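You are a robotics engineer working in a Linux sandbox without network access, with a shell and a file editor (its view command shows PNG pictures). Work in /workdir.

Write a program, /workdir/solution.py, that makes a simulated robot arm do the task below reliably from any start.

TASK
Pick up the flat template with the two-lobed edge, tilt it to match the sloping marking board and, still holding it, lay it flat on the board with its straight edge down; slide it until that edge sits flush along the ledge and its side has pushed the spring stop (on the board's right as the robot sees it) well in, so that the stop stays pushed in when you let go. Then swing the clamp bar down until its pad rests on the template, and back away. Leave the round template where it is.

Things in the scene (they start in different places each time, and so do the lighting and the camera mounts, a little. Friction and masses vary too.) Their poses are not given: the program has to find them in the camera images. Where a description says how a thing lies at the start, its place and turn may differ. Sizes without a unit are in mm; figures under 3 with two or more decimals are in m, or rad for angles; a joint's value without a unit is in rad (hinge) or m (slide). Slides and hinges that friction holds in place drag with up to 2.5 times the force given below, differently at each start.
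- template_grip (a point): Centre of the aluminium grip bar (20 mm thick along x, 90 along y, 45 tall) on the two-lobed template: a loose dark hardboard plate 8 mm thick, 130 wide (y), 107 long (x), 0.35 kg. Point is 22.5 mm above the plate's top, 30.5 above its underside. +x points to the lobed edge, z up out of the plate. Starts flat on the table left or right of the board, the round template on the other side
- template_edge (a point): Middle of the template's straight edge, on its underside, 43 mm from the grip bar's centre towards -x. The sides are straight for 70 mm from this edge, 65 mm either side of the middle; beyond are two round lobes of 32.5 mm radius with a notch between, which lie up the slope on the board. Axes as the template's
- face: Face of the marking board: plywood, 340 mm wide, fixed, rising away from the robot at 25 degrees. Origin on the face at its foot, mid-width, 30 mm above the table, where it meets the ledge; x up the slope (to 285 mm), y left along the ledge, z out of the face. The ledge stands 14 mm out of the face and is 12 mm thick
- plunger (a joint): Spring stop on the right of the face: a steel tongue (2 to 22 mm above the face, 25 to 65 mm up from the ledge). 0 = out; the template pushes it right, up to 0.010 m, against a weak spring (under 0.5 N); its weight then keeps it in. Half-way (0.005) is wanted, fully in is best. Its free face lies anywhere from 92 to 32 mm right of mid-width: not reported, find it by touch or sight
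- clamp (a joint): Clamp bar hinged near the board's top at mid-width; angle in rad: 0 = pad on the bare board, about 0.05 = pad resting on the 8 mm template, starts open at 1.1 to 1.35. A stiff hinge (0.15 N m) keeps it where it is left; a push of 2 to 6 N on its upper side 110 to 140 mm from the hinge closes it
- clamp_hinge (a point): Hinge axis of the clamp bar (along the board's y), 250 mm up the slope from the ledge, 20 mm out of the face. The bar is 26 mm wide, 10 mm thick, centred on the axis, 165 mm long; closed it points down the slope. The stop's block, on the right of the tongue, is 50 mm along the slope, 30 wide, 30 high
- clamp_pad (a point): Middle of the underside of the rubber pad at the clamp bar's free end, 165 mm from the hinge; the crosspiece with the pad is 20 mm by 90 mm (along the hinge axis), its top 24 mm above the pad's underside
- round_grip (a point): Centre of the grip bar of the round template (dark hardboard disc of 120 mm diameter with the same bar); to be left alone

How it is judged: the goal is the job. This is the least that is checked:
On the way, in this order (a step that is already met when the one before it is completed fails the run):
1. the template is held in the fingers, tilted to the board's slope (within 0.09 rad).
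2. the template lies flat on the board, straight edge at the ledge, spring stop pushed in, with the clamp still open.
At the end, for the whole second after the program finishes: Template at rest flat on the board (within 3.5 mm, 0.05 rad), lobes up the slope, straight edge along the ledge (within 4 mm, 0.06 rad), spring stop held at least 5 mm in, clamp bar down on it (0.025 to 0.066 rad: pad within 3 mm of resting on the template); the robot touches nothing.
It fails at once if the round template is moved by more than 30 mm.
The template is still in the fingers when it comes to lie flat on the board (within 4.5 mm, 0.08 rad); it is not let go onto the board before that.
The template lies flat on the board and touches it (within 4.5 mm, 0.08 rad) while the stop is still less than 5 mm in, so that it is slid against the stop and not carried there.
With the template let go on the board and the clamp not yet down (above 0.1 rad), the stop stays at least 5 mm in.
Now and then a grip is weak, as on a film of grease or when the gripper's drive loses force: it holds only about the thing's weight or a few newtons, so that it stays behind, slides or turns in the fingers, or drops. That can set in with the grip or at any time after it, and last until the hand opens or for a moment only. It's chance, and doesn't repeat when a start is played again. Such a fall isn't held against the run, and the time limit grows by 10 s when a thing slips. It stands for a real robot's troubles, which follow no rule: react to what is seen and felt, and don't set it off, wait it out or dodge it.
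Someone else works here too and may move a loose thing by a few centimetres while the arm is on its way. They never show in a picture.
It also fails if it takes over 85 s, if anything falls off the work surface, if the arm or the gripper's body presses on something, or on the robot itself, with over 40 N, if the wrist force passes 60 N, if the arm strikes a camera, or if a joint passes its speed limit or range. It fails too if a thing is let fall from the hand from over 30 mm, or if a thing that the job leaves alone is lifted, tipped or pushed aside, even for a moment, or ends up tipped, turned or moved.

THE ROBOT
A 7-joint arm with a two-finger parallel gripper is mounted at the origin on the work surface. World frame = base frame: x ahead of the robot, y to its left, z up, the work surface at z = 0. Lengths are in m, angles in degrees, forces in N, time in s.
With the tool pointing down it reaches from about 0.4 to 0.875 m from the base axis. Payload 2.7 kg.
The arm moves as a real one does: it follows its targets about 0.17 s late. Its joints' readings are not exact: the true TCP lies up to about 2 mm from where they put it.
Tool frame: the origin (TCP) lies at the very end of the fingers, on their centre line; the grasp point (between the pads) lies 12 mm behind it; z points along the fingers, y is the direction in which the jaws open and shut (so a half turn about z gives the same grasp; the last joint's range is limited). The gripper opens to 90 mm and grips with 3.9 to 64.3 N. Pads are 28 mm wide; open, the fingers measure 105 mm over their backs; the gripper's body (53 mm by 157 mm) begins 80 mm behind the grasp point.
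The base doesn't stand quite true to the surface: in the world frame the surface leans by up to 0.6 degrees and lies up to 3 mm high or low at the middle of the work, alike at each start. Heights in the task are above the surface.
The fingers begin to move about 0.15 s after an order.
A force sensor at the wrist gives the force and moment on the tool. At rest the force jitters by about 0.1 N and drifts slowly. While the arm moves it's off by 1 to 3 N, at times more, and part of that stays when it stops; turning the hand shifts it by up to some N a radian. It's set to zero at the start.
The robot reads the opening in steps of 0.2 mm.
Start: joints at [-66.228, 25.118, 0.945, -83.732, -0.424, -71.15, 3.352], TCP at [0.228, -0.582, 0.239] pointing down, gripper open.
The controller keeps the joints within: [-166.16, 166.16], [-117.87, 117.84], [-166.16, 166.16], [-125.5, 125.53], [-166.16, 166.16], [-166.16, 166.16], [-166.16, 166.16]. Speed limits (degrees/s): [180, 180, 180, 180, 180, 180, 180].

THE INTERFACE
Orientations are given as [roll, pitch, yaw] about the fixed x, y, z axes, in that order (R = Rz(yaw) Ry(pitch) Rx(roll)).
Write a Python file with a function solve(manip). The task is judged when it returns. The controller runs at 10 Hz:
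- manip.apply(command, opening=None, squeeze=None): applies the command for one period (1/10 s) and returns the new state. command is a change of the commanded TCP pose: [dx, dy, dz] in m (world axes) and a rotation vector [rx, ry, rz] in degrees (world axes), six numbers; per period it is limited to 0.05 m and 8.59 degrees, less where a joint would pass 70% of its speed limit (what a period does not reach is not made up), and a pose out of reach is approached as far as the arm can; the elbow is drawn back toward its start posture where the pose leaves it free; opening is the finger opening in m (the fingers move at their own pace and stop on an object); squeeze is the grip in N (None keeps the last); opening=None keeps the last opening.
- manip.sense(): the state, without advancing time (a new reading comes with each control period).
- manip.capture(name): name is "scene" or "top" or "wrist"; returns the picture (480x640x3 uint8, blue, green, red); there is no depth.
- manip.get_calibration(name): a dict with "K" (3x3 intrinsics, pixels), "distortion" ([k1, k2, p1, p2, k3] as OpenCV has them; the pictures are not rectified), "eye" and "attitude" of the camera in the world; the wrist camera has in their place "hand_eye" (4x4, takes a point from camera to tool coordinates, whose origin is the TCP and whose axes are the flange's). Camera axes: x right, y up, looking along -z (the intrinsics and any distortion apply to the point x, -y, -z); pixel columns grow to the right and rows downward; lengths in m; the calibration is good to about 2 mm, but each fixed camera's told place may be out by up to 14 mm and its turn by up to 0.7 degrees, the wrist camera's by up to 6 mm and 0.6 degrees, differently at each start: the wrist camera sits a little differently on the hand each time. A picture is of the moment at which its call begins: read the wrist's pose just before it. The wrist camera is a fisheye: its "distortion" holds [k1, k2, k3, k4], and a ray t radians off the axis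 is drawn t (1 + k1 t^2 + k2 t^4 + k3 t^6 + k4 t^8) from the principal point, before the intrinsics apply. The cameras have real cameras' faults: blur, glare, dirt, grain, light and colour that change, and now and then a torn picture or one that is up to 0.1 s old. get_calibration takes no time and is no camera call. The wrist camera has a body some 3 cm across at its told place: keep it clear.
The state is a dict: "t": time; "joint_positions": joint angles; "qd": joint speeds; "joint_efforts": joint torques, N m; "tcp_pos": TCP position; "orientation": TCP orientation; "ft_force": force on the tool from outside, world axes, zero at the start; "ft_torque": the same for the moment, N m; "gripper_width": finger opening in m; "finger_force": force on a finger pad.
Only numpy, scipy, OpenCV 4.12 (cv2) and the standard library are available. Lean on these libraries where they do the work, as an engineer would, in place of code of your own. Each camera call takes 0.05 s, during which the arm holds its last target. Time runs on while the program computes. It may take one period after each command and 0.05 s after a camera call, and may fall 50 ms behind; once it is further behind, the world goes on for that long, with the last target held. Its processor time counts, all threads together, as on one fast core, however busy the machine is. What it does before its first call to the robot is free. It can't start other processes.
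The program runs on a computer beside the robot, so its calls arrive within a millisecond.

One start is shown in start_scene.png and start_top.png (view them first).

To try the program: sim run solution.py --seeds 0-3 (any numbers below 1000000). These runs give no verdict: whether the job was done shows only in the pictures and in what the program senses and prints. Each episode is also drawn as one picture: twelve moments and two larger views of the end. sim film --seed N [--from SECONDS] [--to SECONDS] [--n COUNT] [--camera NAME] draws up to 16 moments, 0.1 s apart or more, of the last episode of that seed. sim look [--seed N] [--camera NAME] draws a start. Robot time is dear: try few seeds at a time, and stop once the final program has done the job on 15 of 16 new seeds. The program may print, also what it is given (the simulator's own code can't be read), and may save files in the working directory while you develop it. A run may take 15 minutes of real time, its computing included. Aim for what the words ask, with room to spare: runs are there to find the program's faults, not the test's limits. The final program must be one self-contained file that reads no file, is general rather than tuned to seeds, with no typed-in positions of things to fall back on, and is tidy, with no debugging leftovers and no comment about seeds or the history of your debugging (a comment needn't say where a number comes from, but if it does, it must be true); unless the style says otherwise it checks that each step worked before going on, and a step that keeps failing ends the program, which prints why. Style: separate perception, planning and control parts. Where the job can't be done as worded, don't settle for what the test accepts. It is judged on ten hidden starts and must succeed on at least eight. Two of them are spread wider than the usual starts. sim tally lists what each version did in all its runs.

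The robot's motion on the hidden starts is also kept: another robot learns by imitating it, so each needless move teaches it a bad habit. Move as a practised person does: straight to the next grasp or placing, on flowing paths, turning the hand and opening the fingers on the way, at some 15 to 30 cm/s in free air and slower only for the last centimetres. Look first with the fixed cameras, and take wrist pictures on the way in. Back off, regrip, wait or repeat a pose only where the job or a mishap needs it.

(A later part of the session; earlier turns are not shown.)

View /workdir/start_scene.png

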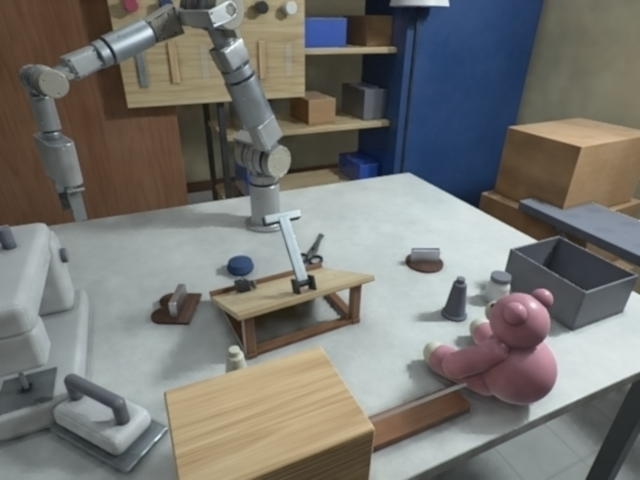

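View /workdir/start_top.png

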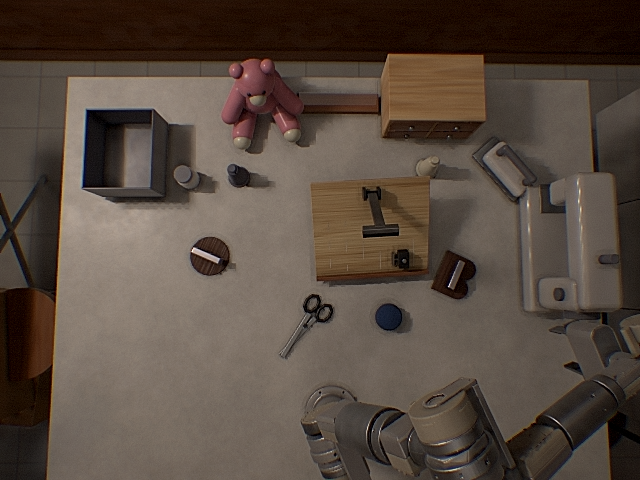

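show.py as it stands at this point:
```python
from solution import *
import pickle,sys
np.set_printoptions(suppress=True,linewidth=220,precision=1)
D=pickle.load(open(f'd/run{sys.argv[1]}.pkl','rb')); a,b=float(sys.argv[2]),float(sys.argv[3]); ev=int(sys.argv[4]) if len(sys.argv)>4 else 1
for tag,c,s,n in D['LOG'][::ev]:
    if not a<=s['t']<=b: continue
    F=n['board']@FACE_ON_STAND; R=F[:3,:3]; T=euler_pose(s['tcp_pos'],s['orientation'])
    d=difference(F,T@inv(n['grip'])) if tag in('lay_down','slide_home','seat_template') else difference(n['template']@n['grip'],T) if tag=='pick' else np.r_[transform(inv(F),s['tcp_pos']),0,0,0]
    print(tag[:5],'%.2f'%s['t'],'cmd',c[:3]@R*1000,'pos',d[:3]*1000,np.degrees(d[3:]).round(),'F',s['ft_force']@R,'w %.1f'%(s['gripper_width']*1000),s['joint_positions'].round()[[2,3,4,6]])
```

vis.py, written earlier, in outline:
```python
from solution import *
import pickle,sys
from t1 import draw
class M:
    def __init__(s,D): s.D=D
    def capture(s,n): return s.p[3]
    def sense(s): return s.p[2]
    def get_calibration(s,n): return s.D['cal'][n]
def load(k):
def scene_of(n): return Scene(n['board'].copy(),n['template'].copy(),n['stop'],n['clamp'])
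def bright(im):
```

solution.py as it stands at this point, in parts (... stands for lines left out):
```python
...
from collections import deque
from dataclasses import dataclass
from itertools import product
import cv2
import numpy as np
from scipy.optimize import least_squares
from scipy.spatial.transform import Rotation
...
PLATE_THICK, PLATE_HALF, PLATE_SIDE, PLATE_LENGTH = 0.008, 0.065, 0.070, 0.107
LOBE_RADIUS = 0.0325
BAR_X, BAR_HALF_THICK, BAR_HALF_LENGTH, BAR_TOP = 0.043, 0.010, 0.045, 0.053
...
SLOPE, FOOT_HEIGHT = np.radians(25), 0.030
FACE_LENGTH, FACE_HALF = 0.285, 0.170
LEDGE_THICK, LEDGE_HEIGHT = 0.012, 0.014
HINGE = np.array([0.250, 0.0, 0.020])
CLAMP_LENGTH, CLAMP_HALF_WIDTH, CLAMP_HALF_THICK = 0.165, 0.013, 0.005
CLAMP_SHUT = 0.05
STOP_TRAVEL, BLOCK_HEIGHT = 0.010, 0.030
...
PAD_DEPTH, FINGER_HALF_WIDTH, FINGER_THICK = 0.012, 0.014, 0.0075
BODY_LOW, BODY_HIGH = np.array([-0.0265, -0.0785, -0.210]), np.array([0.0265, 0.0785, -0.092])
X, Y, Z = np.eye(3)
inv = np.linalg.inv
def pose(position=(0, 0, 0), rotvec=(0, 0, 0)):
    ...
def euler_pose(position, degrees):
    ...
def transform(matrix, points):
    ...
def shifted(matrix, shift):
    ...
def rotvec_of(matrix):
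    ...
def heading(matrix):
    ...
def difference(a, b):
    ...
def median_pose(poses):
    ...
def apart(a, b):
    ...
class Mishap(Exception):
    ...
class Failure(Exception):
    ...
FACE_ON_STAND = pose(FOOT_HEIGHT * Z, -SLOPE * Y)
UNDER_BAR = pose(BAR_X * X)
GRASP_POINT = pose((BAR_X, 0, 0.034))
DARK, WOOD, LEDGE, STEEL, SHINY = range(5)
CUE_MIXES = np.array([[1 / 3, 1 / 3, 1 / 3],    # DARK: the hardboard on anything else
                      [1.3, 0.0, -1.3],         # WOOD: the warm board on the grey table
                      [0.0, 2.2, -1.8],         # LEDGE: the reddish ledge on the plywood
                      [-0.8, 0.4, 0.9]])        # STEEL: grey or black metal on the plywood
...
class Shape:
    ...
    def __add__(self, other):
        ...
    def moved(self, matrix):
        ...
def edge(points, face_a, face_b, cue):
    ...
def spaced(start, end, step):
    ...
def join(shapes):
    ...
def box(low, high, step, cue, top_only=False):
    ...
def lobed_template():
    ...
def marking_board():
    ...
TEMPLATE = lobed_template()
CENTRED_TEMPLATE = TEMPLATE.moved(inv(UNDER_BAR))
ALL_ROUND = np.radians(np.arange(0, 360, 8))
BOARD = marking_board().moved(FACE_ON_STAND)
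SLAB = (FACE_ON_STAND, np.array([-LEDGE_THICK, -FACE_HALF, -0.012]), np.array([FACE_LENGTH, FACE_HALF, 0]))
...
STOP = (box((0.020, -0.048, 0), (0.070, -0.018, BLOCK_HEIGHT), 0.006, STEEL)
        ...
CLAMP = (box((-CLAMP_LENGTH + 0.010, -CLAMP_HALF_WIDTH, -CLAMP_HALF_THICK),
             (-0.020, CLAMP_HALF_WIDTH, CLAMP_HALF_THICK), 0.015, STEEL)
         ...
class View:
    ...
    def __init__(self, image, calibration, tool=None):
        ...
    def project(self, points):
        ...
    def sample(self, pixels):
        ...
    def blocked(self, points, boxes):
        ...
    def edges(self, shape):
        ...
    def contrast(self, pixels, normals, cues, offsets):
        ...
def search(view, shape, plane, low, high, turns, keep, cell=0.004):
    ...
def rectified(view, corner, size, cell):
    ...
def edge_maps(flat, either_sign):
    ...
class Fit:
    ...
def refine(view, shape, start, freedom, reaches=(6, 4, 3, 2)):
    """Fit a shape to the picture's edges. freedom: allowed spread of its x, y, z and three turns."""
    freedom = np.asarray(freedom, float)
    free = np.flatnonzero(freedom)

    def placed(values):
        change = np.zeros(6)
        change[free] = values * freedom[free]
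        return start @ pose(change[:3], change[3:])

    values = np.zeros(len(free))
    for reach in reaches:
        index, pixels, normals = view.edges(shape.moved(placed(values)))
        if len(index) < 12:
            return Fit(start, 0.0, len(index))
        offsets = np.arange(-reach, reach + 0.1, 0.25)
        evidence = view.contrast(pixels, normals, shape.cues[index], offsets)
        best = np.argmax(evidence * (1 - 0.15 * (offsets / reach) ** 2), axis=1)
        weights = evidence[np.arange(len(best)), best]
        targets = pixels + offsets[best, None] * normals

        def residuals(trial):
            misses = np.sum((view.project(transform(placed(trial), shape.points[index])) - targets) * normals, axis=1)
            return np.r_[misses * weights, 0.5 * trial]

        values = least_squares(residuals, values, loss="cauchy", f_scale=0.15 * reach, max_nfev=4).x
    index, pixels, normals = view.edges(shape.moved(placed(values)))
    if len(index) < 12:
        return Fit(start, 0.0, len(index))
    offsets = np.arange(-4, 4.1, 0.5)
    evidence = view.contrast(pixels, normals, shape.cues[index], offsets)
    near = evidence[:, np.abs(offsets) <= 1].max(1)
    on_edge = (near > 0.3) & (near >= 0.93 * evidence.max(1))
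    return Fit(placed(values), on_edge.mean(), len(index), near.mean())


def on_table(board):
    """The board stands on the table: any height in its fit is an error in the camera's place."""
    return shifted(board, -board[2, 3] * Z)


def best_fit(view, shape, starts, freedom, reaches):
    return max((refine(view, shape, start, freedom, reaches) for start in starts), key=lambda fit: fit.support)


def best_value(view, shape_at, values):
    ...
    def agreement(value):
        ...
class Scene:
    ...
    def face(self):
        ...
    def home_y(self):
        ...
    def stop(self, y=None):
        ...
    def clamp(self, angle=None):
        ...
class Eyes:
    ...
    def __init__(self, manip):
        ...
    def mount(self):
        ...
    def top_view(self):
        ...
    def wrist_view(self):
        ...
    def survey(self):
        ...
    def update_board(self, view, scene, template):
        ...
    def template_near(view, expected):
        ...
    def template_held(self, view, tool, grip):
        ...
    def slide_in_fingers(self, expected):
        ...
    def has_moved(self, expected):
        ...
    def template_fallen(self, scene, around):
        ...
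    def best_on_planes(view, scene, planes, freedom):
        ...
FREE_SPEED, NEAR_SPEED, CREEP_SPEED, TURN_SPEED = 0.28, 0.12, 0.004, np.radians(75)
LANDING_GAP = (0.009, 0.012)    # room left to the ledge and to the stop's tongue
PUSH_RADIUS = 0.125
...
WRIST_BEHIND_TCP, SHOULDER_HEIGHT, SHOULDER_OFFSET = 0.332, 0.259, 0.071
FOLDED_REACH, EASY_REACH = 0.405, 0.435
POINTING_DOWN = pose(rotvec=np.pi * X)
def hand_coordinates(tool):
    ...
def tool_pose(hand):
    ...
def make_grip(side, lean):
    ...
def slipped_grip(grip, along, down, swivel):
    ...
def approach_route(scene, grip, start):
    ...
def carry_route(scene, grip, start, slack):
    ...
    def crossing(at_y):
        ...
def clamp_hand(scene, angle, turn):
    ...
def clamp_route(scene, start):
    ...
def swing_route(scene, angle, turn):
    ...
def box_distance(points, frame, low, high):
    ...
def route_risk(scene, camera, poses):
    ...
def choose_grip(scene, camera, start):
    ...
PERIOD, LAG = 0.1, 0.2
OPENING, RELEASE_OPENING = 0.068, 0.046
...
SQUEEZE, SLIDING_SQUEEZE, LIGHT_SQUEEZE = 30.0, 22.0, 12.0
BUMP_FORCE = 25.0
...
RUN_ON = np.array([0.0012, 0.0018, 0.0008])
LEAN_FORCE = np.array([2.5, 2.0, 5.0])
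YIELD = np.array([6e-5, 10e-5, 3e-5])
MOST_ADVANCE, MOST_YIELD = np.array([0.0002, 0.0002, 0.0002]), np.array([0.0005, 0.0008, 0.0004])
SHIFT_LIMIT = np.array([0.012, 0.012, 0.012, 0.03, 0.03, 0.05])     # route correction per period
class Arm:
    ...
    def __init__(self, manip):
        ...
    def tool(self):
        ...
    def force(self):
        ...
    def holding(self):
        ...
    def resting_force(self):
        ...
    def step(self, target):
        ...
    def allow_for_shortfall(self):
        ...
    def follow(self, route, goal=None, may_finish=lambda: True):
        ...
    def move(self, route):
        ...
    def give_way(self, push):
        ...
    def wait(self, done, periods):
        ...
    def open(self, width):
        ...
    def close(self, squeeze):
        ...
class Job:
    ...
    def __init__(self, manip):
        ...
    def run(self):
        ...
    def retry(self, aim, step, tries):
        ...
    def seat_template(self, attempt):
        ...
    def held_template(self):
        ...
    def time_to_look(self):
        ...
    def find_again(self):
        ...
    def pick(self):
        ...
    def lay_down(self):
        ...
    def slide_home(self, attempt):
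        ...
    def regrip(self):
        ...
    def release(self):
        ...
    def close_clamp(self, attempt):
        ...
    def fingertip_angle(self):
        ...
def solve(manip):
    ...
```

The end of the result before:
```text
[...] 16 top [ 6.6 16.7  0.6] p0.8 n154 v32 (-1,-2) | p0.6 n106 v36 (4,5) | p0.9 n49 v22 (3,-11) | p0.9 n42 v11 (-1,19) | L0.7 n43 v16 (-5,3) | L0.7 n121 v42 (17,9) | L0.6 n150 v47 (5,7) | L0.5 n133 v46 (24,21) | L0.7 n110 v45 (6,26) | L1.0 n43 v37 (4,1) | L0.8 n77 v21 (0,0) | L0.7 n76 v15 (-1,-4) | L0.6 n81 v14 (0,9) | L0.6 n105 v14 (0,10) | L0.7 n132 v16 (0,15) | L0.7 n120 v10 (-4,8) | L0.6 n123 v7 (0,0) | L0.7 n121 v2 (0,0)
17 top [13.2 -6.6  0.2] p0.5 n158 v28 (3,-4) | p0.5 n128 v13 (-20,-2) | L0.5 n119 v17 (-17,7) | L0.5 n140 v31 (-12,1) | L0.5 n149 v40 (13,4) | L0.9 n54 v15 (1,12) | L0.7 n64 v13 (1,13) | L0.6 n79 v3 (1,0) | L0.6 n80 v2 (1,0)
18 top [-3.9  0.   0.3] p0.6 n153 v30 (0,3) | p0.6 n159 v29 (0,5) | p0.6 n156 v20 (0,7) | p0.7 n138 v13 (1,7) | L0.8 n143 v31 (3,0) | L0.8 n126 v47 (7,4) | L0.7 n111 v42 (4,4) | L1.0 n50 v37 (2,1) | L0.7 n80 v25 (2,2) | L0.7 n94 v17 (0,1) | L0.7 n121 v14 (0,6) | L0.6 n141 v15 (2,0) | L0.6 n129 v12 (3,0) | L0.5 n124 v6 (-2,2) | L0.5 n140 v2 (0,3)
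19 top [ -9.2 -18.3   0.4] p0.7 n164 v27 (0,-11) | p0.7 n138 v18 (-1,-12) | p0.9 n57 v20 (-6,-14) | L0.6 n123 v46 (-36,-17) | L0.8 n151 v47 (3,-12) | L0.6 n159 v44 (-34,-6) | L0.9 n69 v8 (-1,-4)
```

```bash
cd /workdir && cat > rp5.py <<'E'
import pickle,numpy as np
np.set_printoptions(suppress=True,linewidth=220,precision=1)
R=pickle.load(open('d/fixes.pkl','rb'))
def wmed(V,W):
    V=np.array(V);W=np.array(W);o=[]
    for c in V.T:
        i=np.argsort(c); cw=np.cumsum(W[i])-W[i]/2; o.append(np.interp(W.sum()/2,cw,c[i]))
    return np.array(o)
def old(r):
    F=[];b=r[0,6:];o=[]
    for a in r[1:]:
        if a[2]>.5 and a[3]>45: F.append(a[6:]); b=np.median(F[-3:],0)
        o.append(b)
    return np.array(o)
def wm(s0,k,decay,top=12,sup=.5):
  def f(r):
    V=[r[0,6:]];W=[1/top**2];b=V[0];o=[]
    for a in r[1:]:
        if a[2]>sup and a[3]>45:
            W=[w*decay for w in W]; V.append(a[6:]); W.append(1/(s0**2+(k*a[4])**2)); b=wmed(V,W)
        o.append(b)
    return np.array(o)
  return f
def kal(s0,k,q,top=12):
  def f(r):
    b=r[0,6:];P=top**2;o=[]
    for a in r[1:]:
        P+=q*q
        if a[2]>.5 and a[3]>45:
            Rr=s0**2+(k*a[4])**2; g=P/(P+Rr); b=b+g*(a[6:]-b); P*=1-g
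        o.append(b)
    return np.array(o)
  return f
V=dict(old=old,wm=wm(3,.6,.8),wm2=wm(2,.7,.7),wm3=wm(2,.7,.85),kal=kal(3,.6,2),kal2=kal(2,.7,1.5),kal3=kal(2,1,2))
for n,f in V.items():
    W=[];Fx=[];Fy=[];Py=[]
    for k,r in R.items():
        o=f(r); a=r[1:]; x=o[(a[:,1]==1)&(abs(a[:,5])<220),0]; W.append(x[abs(x).argmax()]); Fx.append(o[-1,0]); Fy.append(o[-1,1]); Py.append(o[-3,1])
    print(n,'\n worst',np.round(W),'\n fx',np.round(Fx),'\n fy',np.round(Fy),'\n py',np.round(Py))
E
python3 rp5.py; python3 vis.py 19:10.4,10.8,11.2,11.5,11.9,12.2,12.6,13; python3 show.py 19 9.5 18 2
```

View /workdir/d/a.png

```text
old 
 worst [  5.  -7. -12.   1.  -5. -19.   2.  -5.   2.  -3.  -3.   3.  -1.   1.   6.   6.   1.   4.   2. -34.] 
 fx [-3.  2. -2. -0. -3. -6. -1. -1. -1. -3. -3. -1. -1. -0.  1.  4.  0.  1.  2. -1.] 
 fy [-5. -1.  2.  1.  4. -6. -2. -0.  1. -2. -2.  1. -1.  3.  2.  2. -0. -0.  0. -6.] 
 py [ -6.  -0.  -3.  -4.  -0.  -5.  -1.  -0.  -1.  -5.  -2.  -9.  -1.   3.   1.   2.  11.  13.   0. -12.]
wm 
 worst [ -5.  -4. -12.   2.  -3. -13.   2.  -5.   3.  -4.  -3.   3.  -2.   1.   6.   6.  -2.  10.   2.  -6.] 
 fx [-1.  2. -2. -0. -3. -1. -1. -1. -1. -3. -3. -1. -1.  0.  1.  5.  0.  1. -1. -2.] 
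 fy [-5. -2.  2.  1.  3. -6. -2. -2.  0. -3. -2.  1. -1. -2.  2.  1. -0. -0.  2. -5.] 
 py [ -6.  -1.  -1.  -4.   6.  -3.  -2.  -2.  -1.  -4.  -2. -14.  -1.   3.   1.   1.   9.  13.   2. -12.]
wm2 
 worst [ -9.  -4. -12.   2.  -3. -13.   2.  -5.   3.  -4.  -3.   3.  -1.   1.   6.   6.  -2.  10.   3.  -6.] 
 fx [-1.  2. -2. -0. -3. -0. -1. -1. -1. -3. -3. -1. -1.  0.  1.  5.  0.  1. -2. -2.] 
 fy [-5. -2.  2.  1.  3. -6. -2. -2.  0. -3. -2.  1. -1. -3.  2.  1. -0. -0.  2. -5.] 
 py [ -6.  -0.  -0.  -5.   6.  -3.  -2.  -2.  -1.  -3.  -2. -12.  -1.   5.   1.   2.   9.  13.   2. -12.]
wm3 
 worst [  4.  -3. -12.   2.  -3. -12.   2.  -5.   3.  -3.  -3.   3.  -2.  -1.   6.   6.  -1.  10.   2.  -6.] 
 fx [-1.  2. -2. -0. -3. -0. -1. -1. -1. -3. -3. -1. -1.  0.  1.  5.  0.  1. -1. -2.] 
 fy [-5. -2.  2.  1.  3. -6. -2. -2.  0. -3. -2.  1. -1. -3.  2.  1. -0. -0.  2. -5.] 
 py [ -7.  -1.  -0.  -4.   6.  -3.  -2.  -2.  -1.  -4.  -2. -14.  -1.   3.   1.   0.   9.  13.   2. -13.]
kal 
 worst [  7.  -2. -12.   4.  -3. -14.   5.  -4.   2.  -3.  -3.   4.  -4.  -0.   5.   8.   3.  10.   2.  -9.] 
 fx [-1.  1. -2. -0. -3. -2. -1. -1. -1. -3. -3. -0. -2.  0.  1.  5.  0.  1. -0. -4.] 
 fy [-6. -2.  2. -0.  3. -6. -3. -2. -0. -3. -1. -1. -2. -1.  2.  2.  2.  1.  2. -8.] 
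 py [-10.  -1.  -1.  -5.   8.  -4.  -3.  -2.  -2.  -5.   0. -11.  -2.   2.   1.   3.   8.   9.   2. -14.]
kal2 
 worst [  6.   1. -12.   4.  -3. -13.   5.  -3.   1.  -3.  -3.   4.  -5.  -1.   5.   8.   3.  11.   2.  -8.] 
 fx [-1.  1. -3. -0. -3. -1. -1. -1. -1. -3. -3. -0. -3.  0.  1.  5.  0.  1. -0. -4.] 
 fy [-6. -2.  2.  0.  3. -6. -2. -2. -0. -3. -1. -1. -2. -2.  2.  1.  1.  0.  3. -8.] 
 py [-10.  -2.  -1.  -4.   7.  -4.  -3.  -2.  -3.  -5.   0. -11.  -2.   2.   0.   2.   8.   8.   3. -14.]
kal3 
 worst [  4.   2. -12.   4.  -3. -11.   4.  -3.   1.  -3.  -3.   6.  -5.  -2.   5.   8.   4.  12.   1.  -8.] 
 fx [-1.  2. -3. -0. -3. -1. -1. -1. -1. -3. -3.  0. -3.  0.  1.  5.  0.  1. -1. -4.] 
 fy [-6. -3.  2.  0.  3. -6. -2. -2. -0. -3. -1. -1. -3. -2.  2.  1.  1. -0.  3. -9.] 
 py [-10.  -4.  -1.  -3.   7.  -4.  -3.  -2.  -2.  -5.   0. -11.  -3.   2.   0.   1.   8.   6.   3. -15.]
lay_d 9.54 cmd [ -0.3 -17.1   0.2] pos [  5.4 159.4  24.1] [-0. -0.  0.] F [-2.6 -1.9 -4.2] w 19.9 [   3. -118.  -43.  -16.]
lay_d 9.74 cmd [ -0.3 -17.    0.2] pos [  4.7 131.6  24.2] [ 0. -0.  0.] F [-2.4 -1.  -3.3] w 19.9 [   1. -120.  -42.  -19.]
lay_d 9.99 cmd [ -0.3 -17.    0.2] pos [ 3.9 96.2 24.5] [ 0. -0.  0.] F [-3.4 -0.6 -4.8] w 19.9 [  -1. -122.  -40.  -24.]
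lay_d 10.24 cmd [  1.3 -11.5  -2. ] pos [ 3.  58.3 24.5] [-0.  0. -0.] F [-4.  -2.1 -3.2] w 19.9 [  -3. -124.  -37.  -30.]
lay_d 10.44 cmd [ 1.7 -3.1 -3.4] pos [ 5.9 40.2 22.5] [ 0. -0. -0.] F [-2.1 -1.9 -3.9] w 19.9 [  -4. -124.  -34.  -35.]
lay_d 10.69 cmd [-5.1 -1.2  0.2] pos [36.1 34.   3.3] [ 0. -0.  0.] F [-2.3 -0.4 -0.4] w 19.9 [  -6. -124.  -32.  -37.]
slide 10.89 cmd [-1.  -1.   0.8] pos [32.7 33.2  2.7] [ 0. -0. -0.] F [-2.3 -0.4 -3.4] w 19.9 [  -9. -124.  -30.  -39.]
slide 11.09 cmd [-2.5 -2.5 -0.2] pos [23.9 30.6  2.9] [ 0. -0.  0.] F [-2.5 -1.1 -2.7] w 19.9 [ -12. -125.  -26.  -41.]
slide 11.29 cmd [-2.5 -2.5 -0.1] pos [19.  26.6  2.8] [ 0. -0.  0.] F [-1.9 -0.4 -2. ] w 19.9 [ -14. -125.  -22.  -45.]
slide 11.49 cmd [-2.  -2.1 -0.1] pos [14.5 22.   2.7] [ 0. -0.  0.] F [-2.1 -0.3 -0.3] w 19.9 [ -17. -125.  -17.  -50.]
slide 11.69 cmd [-1.3 -1.3 -0. ] pos [10.8 18.   2.7] [ 0. -0.  0.] F [-1.8  0.2  1. ] w 19.9 [ -19. -125.  -13.  -54.]
slide 11.89 cmd [-0.9 -0.9  0. ] pos [ 8.3 15.4  2.6] [ 0. -0.  0.] F [-0.4  0.6  5.3] w 19.9 [ -20. -125.  -10.  -58.]
slide 12.09 cmd [-0.9 -0.9  0.2] pos [ 6.  13.7  2.7] [ 0. -0.  0.] F [-0.6  1.1  6. ] w 19.9 [ -21. -125.   -7.  -60.]
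slide 12.29 cmd [-0.9 -0.9  0.1] pos [ 3.4 11.6  2.7] [ 0. -0.  0.] F [-0.7  0.7  5.3] w 19.9 [ -22. -125.   -5.  -62.]
slide 12.49 cmd [-0.9 -0.9  0.1] pos [1.  9.6 2.8] [ 0. -0.  0.] F [-0.3  0.8  4.7] w 19.9 [ -22. -125.   -3.  -65.]
slide 12.69 cmd [-0.9 -0.9  0.1] pos [-1.3  7.8  2.8] [ 0. -0.  0.] F [0.7 1.7 2.8] w 19.9 [ -23. -125.   -1.  -67.]
slide 12.94 cmd [ 1.2 -0.9 -0. ] pos [-1.4  6.   2.8] [ 0. -0.  0.] F [ 6.8  2.6 -1.5] w 19.9 [ -24. -125.    2.  -69.]
slide 13.14 cmd [ 0.5 -0.9 -0.1] pos [-1.4  5.7  2.7] [ 0. -0.  0.] F [8.3 4.2 0.9] w 19.9 [ -24. -125.    2.  -69.]
slide 13.39 cmd [ 0.3 -0.4  0.3] pos [-1.3  3.4  2.6] [ 0. -0.  0.] F [ 1.1  9.8 24.7] w 19.9 [ -24. -125.    2.  -70.]
slide 13.64 cmd [-0.  -0.4  0.4] pos [-1.2  3.   2.6] [ 0. -0.  0.] F [-0.1 11.8 31.8] w 19.9 [ -24. -125.    2.  -70.]
slide 13.84 cmd [ 0.1 -0.4  0.4] pos [-1.1  2.6  2.6] [ 0. -0.  0.] F [ 2.2  8.3 19.5] w 19.9 [ -24. -125.    2.  -70.]
slide 14.09 cmd [ 0.2 -0.4  0.4] pos [-1.2  1.3  2.7] [ 0. -0.  0.] F [4.3 4.9 8.7] w 19.9 [ -24. -125.    2.  -70.]
slide 14.34 cmd [ 0.3 -0.9 -0. ] pos [-1.5 -1.   2.6] [ 0. -0.  0.] F [5.7 1.4 0.6] w 20.0 [ -24. -125.    2.  -71.]
slide 14.54 cmd [ 0.3 -0.9 -0. ] pos [-1.5 -3.8  2.7] [-0. -0.  0.] F [ 1.6  5.4 -2.6] w 19.9 [ -24. -125.    2.  -71.]
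slide 14.79 cmd [-0.   1.8 -0.1] pos [-1.5 -4.6  2.8] [-0. -0.  0.] F [-0.5  8.4  0.3] w 19.9 [ -24. -125.    3.  -71.]
slide 14.99 cmd [ 0.   0.7 -0. ] pos [-1.5 -4.5  2.8] [-0. -0.  0.] F [ 0.7  7.1 -0.1] w 19.9 [ -24. -125.    3.  -71.]
slide 15.19 cmd [ 0.2  0.4 -0.1] pos [-1.5 -3.8  2.8] [-0. -0.  0.] F [ 4.1  2.5 -4.6] w 19.9 [ -24. -125.    3.  -71.]
relea 15.39 cmd [0. 0. 0.] pos [42.9  1.9 24.2] [0. 0. 0.] F [ 5.6  0.4 -4.5] w 19.9 [ -24. -125.    3.  -71.]
relea 15.59 cmd [0. 0. 0.] pos [40.3  1.  24.2] [0. 0. 0.] F [-0.8 -1.3 -0.1] w 32.9 [ -24. -125.    3.  -71.]
close 15.89 cmd [-0.5 -0.3  7.5] pos [41.9  4.1 26.4] [0. 0. 0.] F [-0.9 -0.5 -0.4] w 45.9 [ -24. -125.    3.  -71.]
close 16.09 cmd [ 1.1 -0.4 17.8] pos [41.9  3.9 42.1] [0. 0. 0.] F [-0.5 -0.3 -1.3] w 45.9 [ -25. -124.    3.  -71.]
close 16.29 cmd [ 3.7 -0.1 21.1] pos [43.9  2.8 73.8] [0. 0. 0.] F [-2.2 -0.7  0.1] w 45.9 [ -26. -121.    2.  -71.]
close 16.49 cmd [ 5.8 -0.1 20.3] pos [ 52.2   0.1 114.4] [0. 0. 0.] F [-0.5 -2.7 -0.2] w 45.9 [ -24. -114.    3.  -74.]
close 16.69 cmd [13.5 -0.1 14.6] pos [ 66.2   0.3 155.3] [0. 0. 0.] F [-0.9 -0.4  0.4] w 43.4 [ -22. -106.    5.  -77.]
close 16.89 cmd [19.5 -0.1 10.2] pos [ 93.4   0.4 188.8] [0. 0. 0.] F [-2.1 -1.5 -0.4] w 21.2 [-20. -99.   6. -78.]
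close 17.09 cmd [19.5 -0.1  8.5] pos [129.    0.9 211.9] [0. 0. 0.] F [-1.9 -0.8 -0.3] w 1.3 [-18. -92.   6. -79.]
close 17.29 cmd [19.7 -0.  -1.2] pos [167.7   1.7 228.4] [0. 0. 0.] F [-1.2 -2.   0.3] w 0.5 [-17. -85.   6. -79.]
close 17.49 cmd [ 14.6   0.  -11.2] pos [206.9   2.1 228.2] [0. 0. 0.] F [-0.7 -1.3  0.4] w 0.5 [-15. -78.   6. -80.]
close 17.69 cmd [  5.5  -0.  -14.5] pos [236.8   2.5 209.5] [0. 0. 0.] F [-0.5 -0.9 -1.1] w 0.5 [-13. -73.   6. -80.]
close 17.89 cmd [ -4.5  -0.  -10.9] pos [246.8   2.7 179.6] [0. 0. 0.] F [-1.5 -0.6 -0.4] w 0.5 [-11. -72.   5. -81.]
```

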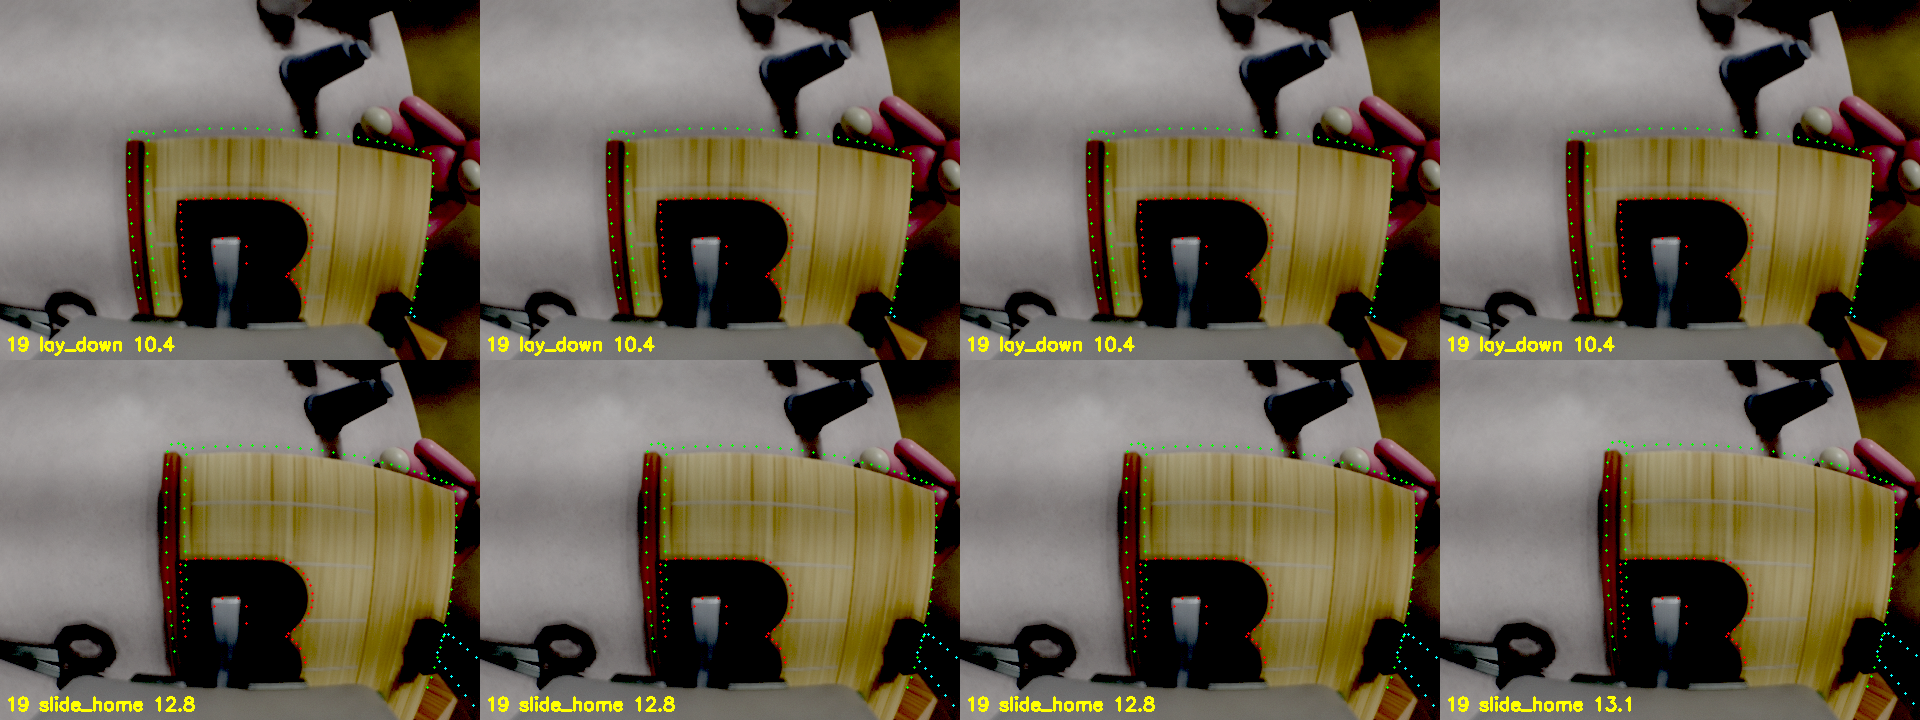

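```bash
cd /workdir && cat > rp6.py <<'E'
from vis import *
from multiprocessing import Pool
def one(k):
    D,m,e=load(k); L=D['LOG']; o=[]
    fin=[l for l in L if l[0]=='pick'][-1][3]['template']
    for p in D['PIC'][1:]:
        if p[0]!='pick' or p[1]!='wrist': continue
        m.p=p; T=euler_pose(p[2]['tcp_pos'],p[2]['orientation']); v=e.wrist_view(); ex=p[4]['template']
        starts = search(v, CENTRED_TEMPLATE, ex @ UNDER_BAR, (-0.08, -0.08), (0.08, 0.08),np.radians(np.arange(-40, 41, 8)), 2)
        fs=[refine(v, CENTRED_TEMPLATE, s, (0.02, 0.02, 0, 0, 0, 0.2), (6, 4, 3, 2)) for s in starts]
        fs.sort(key=lambda f:-f.support)
        o.append('d%d '%(1e3*np.linalg.norm(difference(fin@p[4]['grip'],T)[:3]))+'/'.join('%.2f,%.2f n%d e%d'%(f.support,f.strength,f.count,1e3*apart(f.pose@inv(UNDER_BAR),fin)) for f in fs))
    return k+' '+' | '.join(o[:9])
with Pool(4) as p: print('\n'.join(p.map(one,[str(k) for k in range(20)])))
E
OMP_NUM_THREADS=1 python3 rp6.py; python3 vis.py 5:1,1.5,2,2.5,3,3.5,4.5,6
```

View /workdir/d/a.png

```text
0 d229 0.81,0.64 n72 e5/0.50,0.57 n70 e20 | d162 1.00,0.82 n71 e10/0.47,0.52 n77 e22 | d116 1.00,0.80 n89 e5/0.45,0.47 n89 e22 | d82 0.99,0.83 n76 e0/0.58,0.67 n77 e11
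1 d218 0.72,0.63 n39 e9/0.70,0.63 n40 e11 | d149 0.66,0.61 n73 e1/0.38,0.40 n81 e30 | d104 0.57,0.60 n80 e6/0.40,0.40 n85 e14 | d69 0.64,0.60 n80 e0/0.30,0.35 n77 e18
2 d219 1.00,0.84 n43 e24/1.00,0.84 n44 e24 | d150 1.00,0.85 n60 e5/0.52,0.48 n29 e63 | d105 1.00,0.85 n79 e3/1.00,0.85 n79 e3 | d71 0.86,0.80 n79 e0/0.49,0.47 n37 e69
3 d243 0.79,0.74 n89 e4/0.38,0.41 n89 e27 | d172 0.74,0.70 n89 e4/0.48,0.55 n89 e16 | d115 0.76,0.75 n86 e12/0.31,0.39 n87 e31 | d78 0.73,0.70 n74 e0/0.30,0.34 n76 e20
4 d219 1.00,0.80 n69 e6/1.00,0.80 n71 e5 | d149 0.79,0.77 n73 e13/0.51,0.49 n78 e25 | d100 0.71,0.74 n83 e8/0.37,0.48 n81 e41 | d65 0.88,0.80 n75 e0/0.33,0.48 n76 e41 | d53 0.94,0.80 n62 e0/0.29,0.43 n69 e41
5 d218 0.42,0.52 n19 e79/0.33,0.29 n46 e75 | d149 0.73,0.66 n45 e20/0.38,0.38 n63 e36 | d105 0.56,0.65 n78 e21/0.55,0.54 n80 e20 | d72 0.49,0.56 n81 e21/0.31,0.39 n80 e33 | d46 0.47,0.57 n70 e21/0.34,0.41 n74 e31 | d42 0.46,0.57 n70 e20/0.36,0.42 n69 e30 | d41 0.43,0.52 n76 e20/0.36,0.42 n67 e29 | d40 0.46,0.48 n76 e20/0.37,0.41 n67 e29 | d41 0.51,0.52 n76 e21/0.39,0.41 n72 e33
6 d232 0.95,0.73 n60 e15/0.90,0.71 n60 e13 | d163 0.86,0.68 n71 e2/0.76,0.62 n74 e10 | d114 0.89,0.69 n89 e6/0.58,0.57 n89 e9 | d78 0.96,0.74 n76 e0/0.47,0.50 n79 e23
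7 d228 0.97,0.83 n37 e4/0.94,0.82 n36 e6 | d157 0.98,0.82 n66 e3/0.98,0.82 n64 e4 | d108 0.93,0.80 n86 e1/0.46,0.46 n89 e13 | d70 0.81,0.79 n77 e0/0.48,0.46 n79 e15
8 d246 1.00,0.86 n79 e15/0.43,0.56 n76 e34 | d170 0.96,0.86 n77 e1/0.27,0.44 n77 e40 | d114 0.90,0.85 n83 e0/0.86,0.81 n83 e3 | d73 0.90,0.83 n79 e0/0.28,0.33 n76 e20
9 d209 0.59,0.50 n22 e77/0.59,0.51 n22 e79 | d145 1.00,0.85 n54 e12/0.79,0.81 n52 e11 | d114 0.96,0.82 n89 e6/0.85,0.79 n89 e5 | d88 1.00,0.85 n83 e3/1.00,0.85 n83 e4 | d57 1.00,0.84 n76 e0/0.56,0.60 n79 e6
10 d230 1.00,0.86 n27 e3/0.91,0.75 n23 e20 | d158 0.98,0.84 n55 e1/0.98,0.83 n55 e2 | d107 0.96,0.83 n80 e1/0.55,0.62 n84 e13 | d70 0.92,0.81 n74 e0/0.45,0.45 n78 e19
11 d225 0.98,0.82 n46 e1/0.98,0.82 n46 e2 | d155 0.97,0.81 n74 e0/0.89,0.80 n74 e2 | d100 0.92,0.81 n78 e1/0.36,0.47 n84 e27 | d60 0.86,0.80 n74 e0/0.33,0.47 n72 e48
12 d233 0.67,0.59 n58 e3/0.44,0.50 n54 e29 | d163 0.72,0.65 n68 e6/0.39,0.46 n69 e30 | d111 0.77,0.67 n81 e3/0.41,0.40 n85 e22 | d75 0.80,0.71 n76 e0/0.43,0.41 n77 e19
13 d210 1.00,0.88 n77 e2/0.33,0.49 n76 e44 | d149 1.00,0.86 n76 e14/0.51,0.53 n69 e21 | d110 0.99,0.86 n86 e0/0.97,0.86 n86 e2 | d71 0.97,0.86 n74 e0/0.25,0.44 n76 e28
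14 d230 0.97,0.83 n89 e4/0.35,0.54 n89 e39 | d164 1.00,0.85 n83 e24/0.95,0.84 n83 e25 | d114 0.93,0.83 n84 e18/0.46,0.51 n87 e29 | d80 0.99,0.85 n74 e0/0.56,0.70 n73 e11 | d51 0.98,0.84 n57 e0/0.43,0.46 n63 e56
15 d239 1.00,0.82 n89 e17/0.98,0.82 n89 e20 | d186 1.00,0.85 n89 e7/1.00,0.85 n89 e8 | d127 1.00,0.84 n85 e4/0.79,0.79 n86 e9 | d88 0.89,0.83 n79 e0/0.37,0.53 n79 e31
16 d230 0.69,0.72 n89 e16/0.42,0.51 n86 e54 | d155 0.97,0.81 n89 e2/0.36,0.46 n89 e38 | d106 0.99,0.85 n86 e1/0.97,0.84 n86 e0 | d71 1.00,0.85 n83 e0/0.98,0.85 n82 e0
17 d207 0.98,0.86 n59 e9/0.97,0.86 n58 e11 | d143 0.87,0.81 n85 e2/0.80,0.80 n80 e1 | d98 0.86,0.80 n79 e0/0.62,0.73 n79 e3
18 d234 0.71,0.74 n83 e35/0.35,0.41 n85 e34 | d163 0.55,0.60 n89 e0/0.22,0.48 n89 e7 | d111 0.59,0.55 n87 e0/0.59,0.55 n87 e0 | d69 0.57,0.51 n80 e0/0.29,0.33 n77 e13
19 d228 0.98,0.82 n44 e1/0.60,0.67 n48 e9 | d176 0.76,0.69 n58 e2/0.76,0.68 n58 e2 | d122 0.92,0.82 n77 e6/0.92,0.81 n77 e5 | d82 0.82,0.78 n77 e0/0.61,0.69 n79 e4
```

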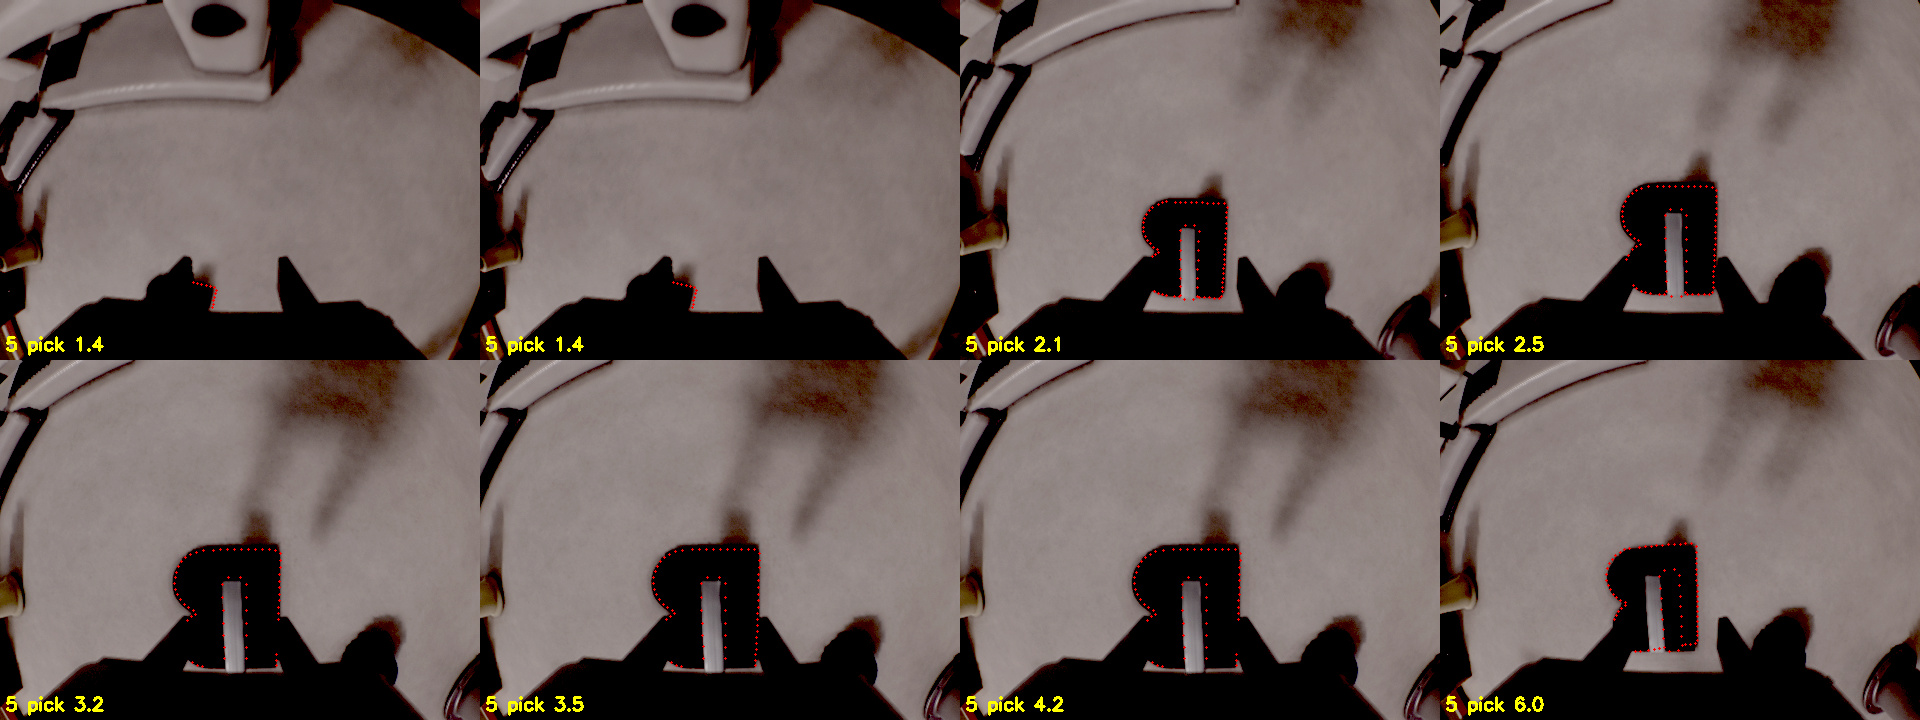

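```bash
cd /workdir && python3 - <<'E'
s=open('solution.py').read()
a=s.index("    freedom = np.asarray(freedom, float)\n    free = np.flatnonzero")
b=s.index("def on_table")
new='''    freedom = np.asarray(freedom, float)
    free = np.flatnonzero(freedom)

    def placed(values):
        change = np.zeros(6)
        change[free] = values[:-1] * freedom[free]
        return start @ pose(change[:3], change[3:])

    def swelling(values, index):
        """In dim pictures the dark plate merges with its shadow and looks a little larger."""
        return values[-1] * (shape.cues[index] == DARK)

    def in_view(values):
        index, pixels, normals = view.edges(shape.moved(placed(values)))
        return index, pixels + swelling(values, index)[:, None] * normals, normals

    values = np.zeros(len(free) + 1)
    for reach in reaches:
        index, pixels, normals = in_view(values)
        if len(index) < 12:
            return Fit(start, 0.0, len(index))
        offsets = np.arange(-reach, reach + 0.1, 0.25)
        evidence = view.contrast(pixels, normals, shape.cues[index], offsets)
        best = np.argmax(evidence * (1 - 0.15 * (offsets / reach) ** 2), axis=1)
        weights = evidence[np.arange(len(best)), best]
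        targets = pixels + offsets[best, None] * normals

        def residuals(trial):
            misses = np.sum((view.project(transform(placed(trial), shape.points[index])) - targets) * normals, axis=1)
            return np.r_[(misses + swelling(trial, index)) * weights, 0.5 * trial]

        values = least_squares(residuals, values, loss="cauchy", f_scale=0.15 * reach, max_nfev=4).x
        values[-1] = np.clip(values[-1], -1, 3)
    index, pixels, normals = in_view(values)
    if len(index) < 12:
        return Fit(start, 0.0, len(index))
    offsets = np.arange(-4, 4.1, 0.5)
    evidence = view.contrast(pixels, normals, shape.cues[index], offsets)
    near = evidence[:, np.abs(offsets) <= 1].max(1)
    on_edge = (near > 0.3) & (near >= 0.93 * evidence.max(1))
    return Fit(placed(values), on_edge.mean(), len(index), near.mean())


'''
open('solution.py','w').write(s[:a]+new+s[b:])
E
OMP_NUM_THREADS=1 python3 rp6.py
```

```text
0 d229 0.81,0.65 n72 e5/0.57,0.60 n70 e16 | d162 0.99,0.82 n71 e11/0.49,0.52 n77 e22 | d116 0.97,0.79 n89 e7/0.51,0.47 n89 e22 | d82 0.99,0.83 n76 e0/0.65,0.75 n77 e7
1 d218 0.78,0.72 n36 e7/0.72,0.64 n39 e10 | d149 0.66,0.61 n73 e1/0.38,0.41 n80 e29 | d104 0.67,0.62 n79 e5/0.44,0.40 n86 e15 | d69 0.64,0.59 n80 e0/0.36,0.37 n77 e18
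2 d219 1.00,0.84 n43 e24/1.00,0.84 n42 e24 | d150 1.00,0.85 n60 e5/0.50,0.47 n28 e63 | d105 1.00,0.85 n79 e3/0.54,0.55 n81 e13 | d71 0.99,0.82 n79 e2/0.48,0.41 n42 e67
3 d243 0.89,0.81 n89 e3/0.40,0.40 n89 e28 | d172 0.83,0.75 n89 e3/0.73,0.72 n89 e5 | d115 0.77,0.76 n86 e12/0.24,0.36 n87 e36 | d78 0.76,0.73 n74 e1/0.30,0.34 n76 e20
4 d219 1.00,0.81 n69 e6/1.00,0.81 n69 e6 | d149 0.95,0.80 n73 e12/0.47,0.50 n78 e23 | d100 0.94,0.81 n84 e8/0.41,0.48 n81 e39 | d65 0.95,0.81 n75 e3/0.39,0.48 n75 e38 | d53 0.94,0.80 n62 e1/0.34,0.44 n67 e40
5 d218 0.41,0.56 n22 e79/0.35,0.29 n48 e77 | d149 0.84,0.77 n44 e22/0.48,0.45 n58 e34 | d105 0.81,0.72 n80 e22/0.80,0.72 n80 e22 | d72 0.72,0.65 n81 e22/0.41,0.45 n80 e28 | d46 0.69,0.68 n70 e22/0.37,0.44 n75 e29 | d42 0.68,0.66 n72 e22/0.43,0.51 n68 e27 | d41 0.63,0.64 n76 e22/0.49,0.50 n68 e27 | d40 0.64,0.63 n76 e22/0.49,0.49 n68 e27 | d41 0.65,0.65 n74 e22/0.37,0.43 n73 e32
6 d232 0.95,0.73 n60 e16/0.90,0.71 n60 e14 | d163 0.86,0.68 n72 e3/0.77,0.64 n74 e9 | d114 0.90,0.70 n89 e6/0.62,0.64 n89 e8 | d78 0.97,0.74 n76 e1/0.37,0.49 n78 e31
7 d228 0.97,0.83 n37 e3/0.97,0.83 n37 e4 | d157 0.98,0.82 n66 e3/0.98,0.82 n65 e3 | d108 0.95,0.81 n86 e2/0.46,0.47 n89 e13 | d70 0.95,0.81 n76 e1/0.47,0.46 n80 e15
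8 d246 1.00,0.86 n79 e15/0.89,0.84 n79 e20 | d170 0.96,0.86 n77 e1/0.29,0.45 n80 e42 | d114 0.90,0.85 n83 e0/0.81,0.80 n83 e4 | d73 0.91,0.83 n80 e0/0.30,0.34 n76 e20
9 d209 0.59,0.51 n22 e79/0.59,0.51 n22 e79 | d145 1.00,0.85 n55 e12/0.98,0.84 n53 e11 | d114 0.97,0.82 n89 e6/0.96,0.82 n89 e6 | d88 1.00,0.85 n83 e3/1.00,0.85 n83 e3 | d57 1.00,0.84 n76 e0/0.47,0.56 n77 e8
10 d230 1.00,0.86 n27 e5/0.91,0.75 n23 e19 | d158 0.98,0.84 n58 e4/0.52,0.61 n52 e24 | d107 0.96,0.83 n80 e1/0.51,0.58 n85 e15 | d70 0.95,0.82 n73 e1/0.47,0.45 n78 e18
11 d225 0.98,0.81 n48 e1/0.98,0.82 n46 e1 | d155 0.97,0.81 n74 e0/0.89,0.79 n74 e3 | d100 0.92,0.81 n78 e1/0.49,0.58 n80 e17 | d60 0.86,0.80 n74 e0/0.38,0.48 n72 e50
12 d233 0.67,0.59 n58 e4/0.55,0.58 n53 e28 | d163 0.72,0.66 n68 e7/0.55,0.54 n71 e21 | d111 0.77,0.67 n81 e3/0.47,0.41 n86 e22 | d75 0.81,0.71 n75 e0/0.42,0.40 n76 e19
13 d210 1.00,0.88 n77 e2/0.39,0.48 n79 e42 | d149 1.00,0.87 n77 e14/0.55,0.53 n69 e20 | d110 0.99,0.86 n86 e0/0.97,0.85 n86 e3 | d71 0.97,0.86 n74 e0/0.54,0.62 n78 e12
14 d230 0.97,0.83 n89 e4/0.40,0.53 n89 e41 | d164 1.00,0.85 n83 e24/1.00,0.85 n83 e26 | d114 0.99,0.84 n84 e19/0.94,0.83 n85 e21 | d80 0.99,0.85 n74 e0/0.72,0.80 n74 e7 | d51 0.98,0.84 n57 e0/0.44,0.45 n64 e55
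15 d239 1.00,0.83 n89 e18/0.46,0.55 n89 e46 | d186 1.00,0.85 n89 e7/1.00,0.85 n89 e7 | d127 0.96,0.82 n85 e4/0.88,0.82 n86 e7 | d88 0.98,0.84 n81 e1/0.41,0.55 n79 e27
16 d230 0.84,0.74 n89 e19/0.49,0.51 n86 e50 | d155 0.94,0.81 n89 e3/0.42,0.46 n89 e38 | d106 0.98,0.85 n86 e1/0.95,0.84 n86 e0 | d71 1.00,0.85 n83 e0/1.00,0.85 n83 e0
17 d207 0.98,0.86 n59 e8/0.98,0.86 n58 e10 | d143 0.84,0.82 n86 e3/0.60,0.69 n81 e2 | d98 0.87,0.79 n79 e1/0.54,0.63 n80 e5
18 d234 0.88,0.77 n82 e37/0.30,0.41 n86 e31 | d163 0.84,0.72 n89 e4/0.19,0.42 n89 e10 | d111 0.66,0.62 n87 e4/0.59,0.56 n87 e2 | d69 0.67,0.61 n81 e5/0.33,0.41 n76 e11
19 d228 0.98,0.83 n44 e1/0.52,0.61 n48 e10 | d176 0.76,0.68 n58 e2/0.76,0.68 n58 e2 | d122 0.92,0.82 n77 e6/0.52,0.56 n77 e3 | d82 0.86,0.77 n77 e0/0.50,0.50 n80 e9
```

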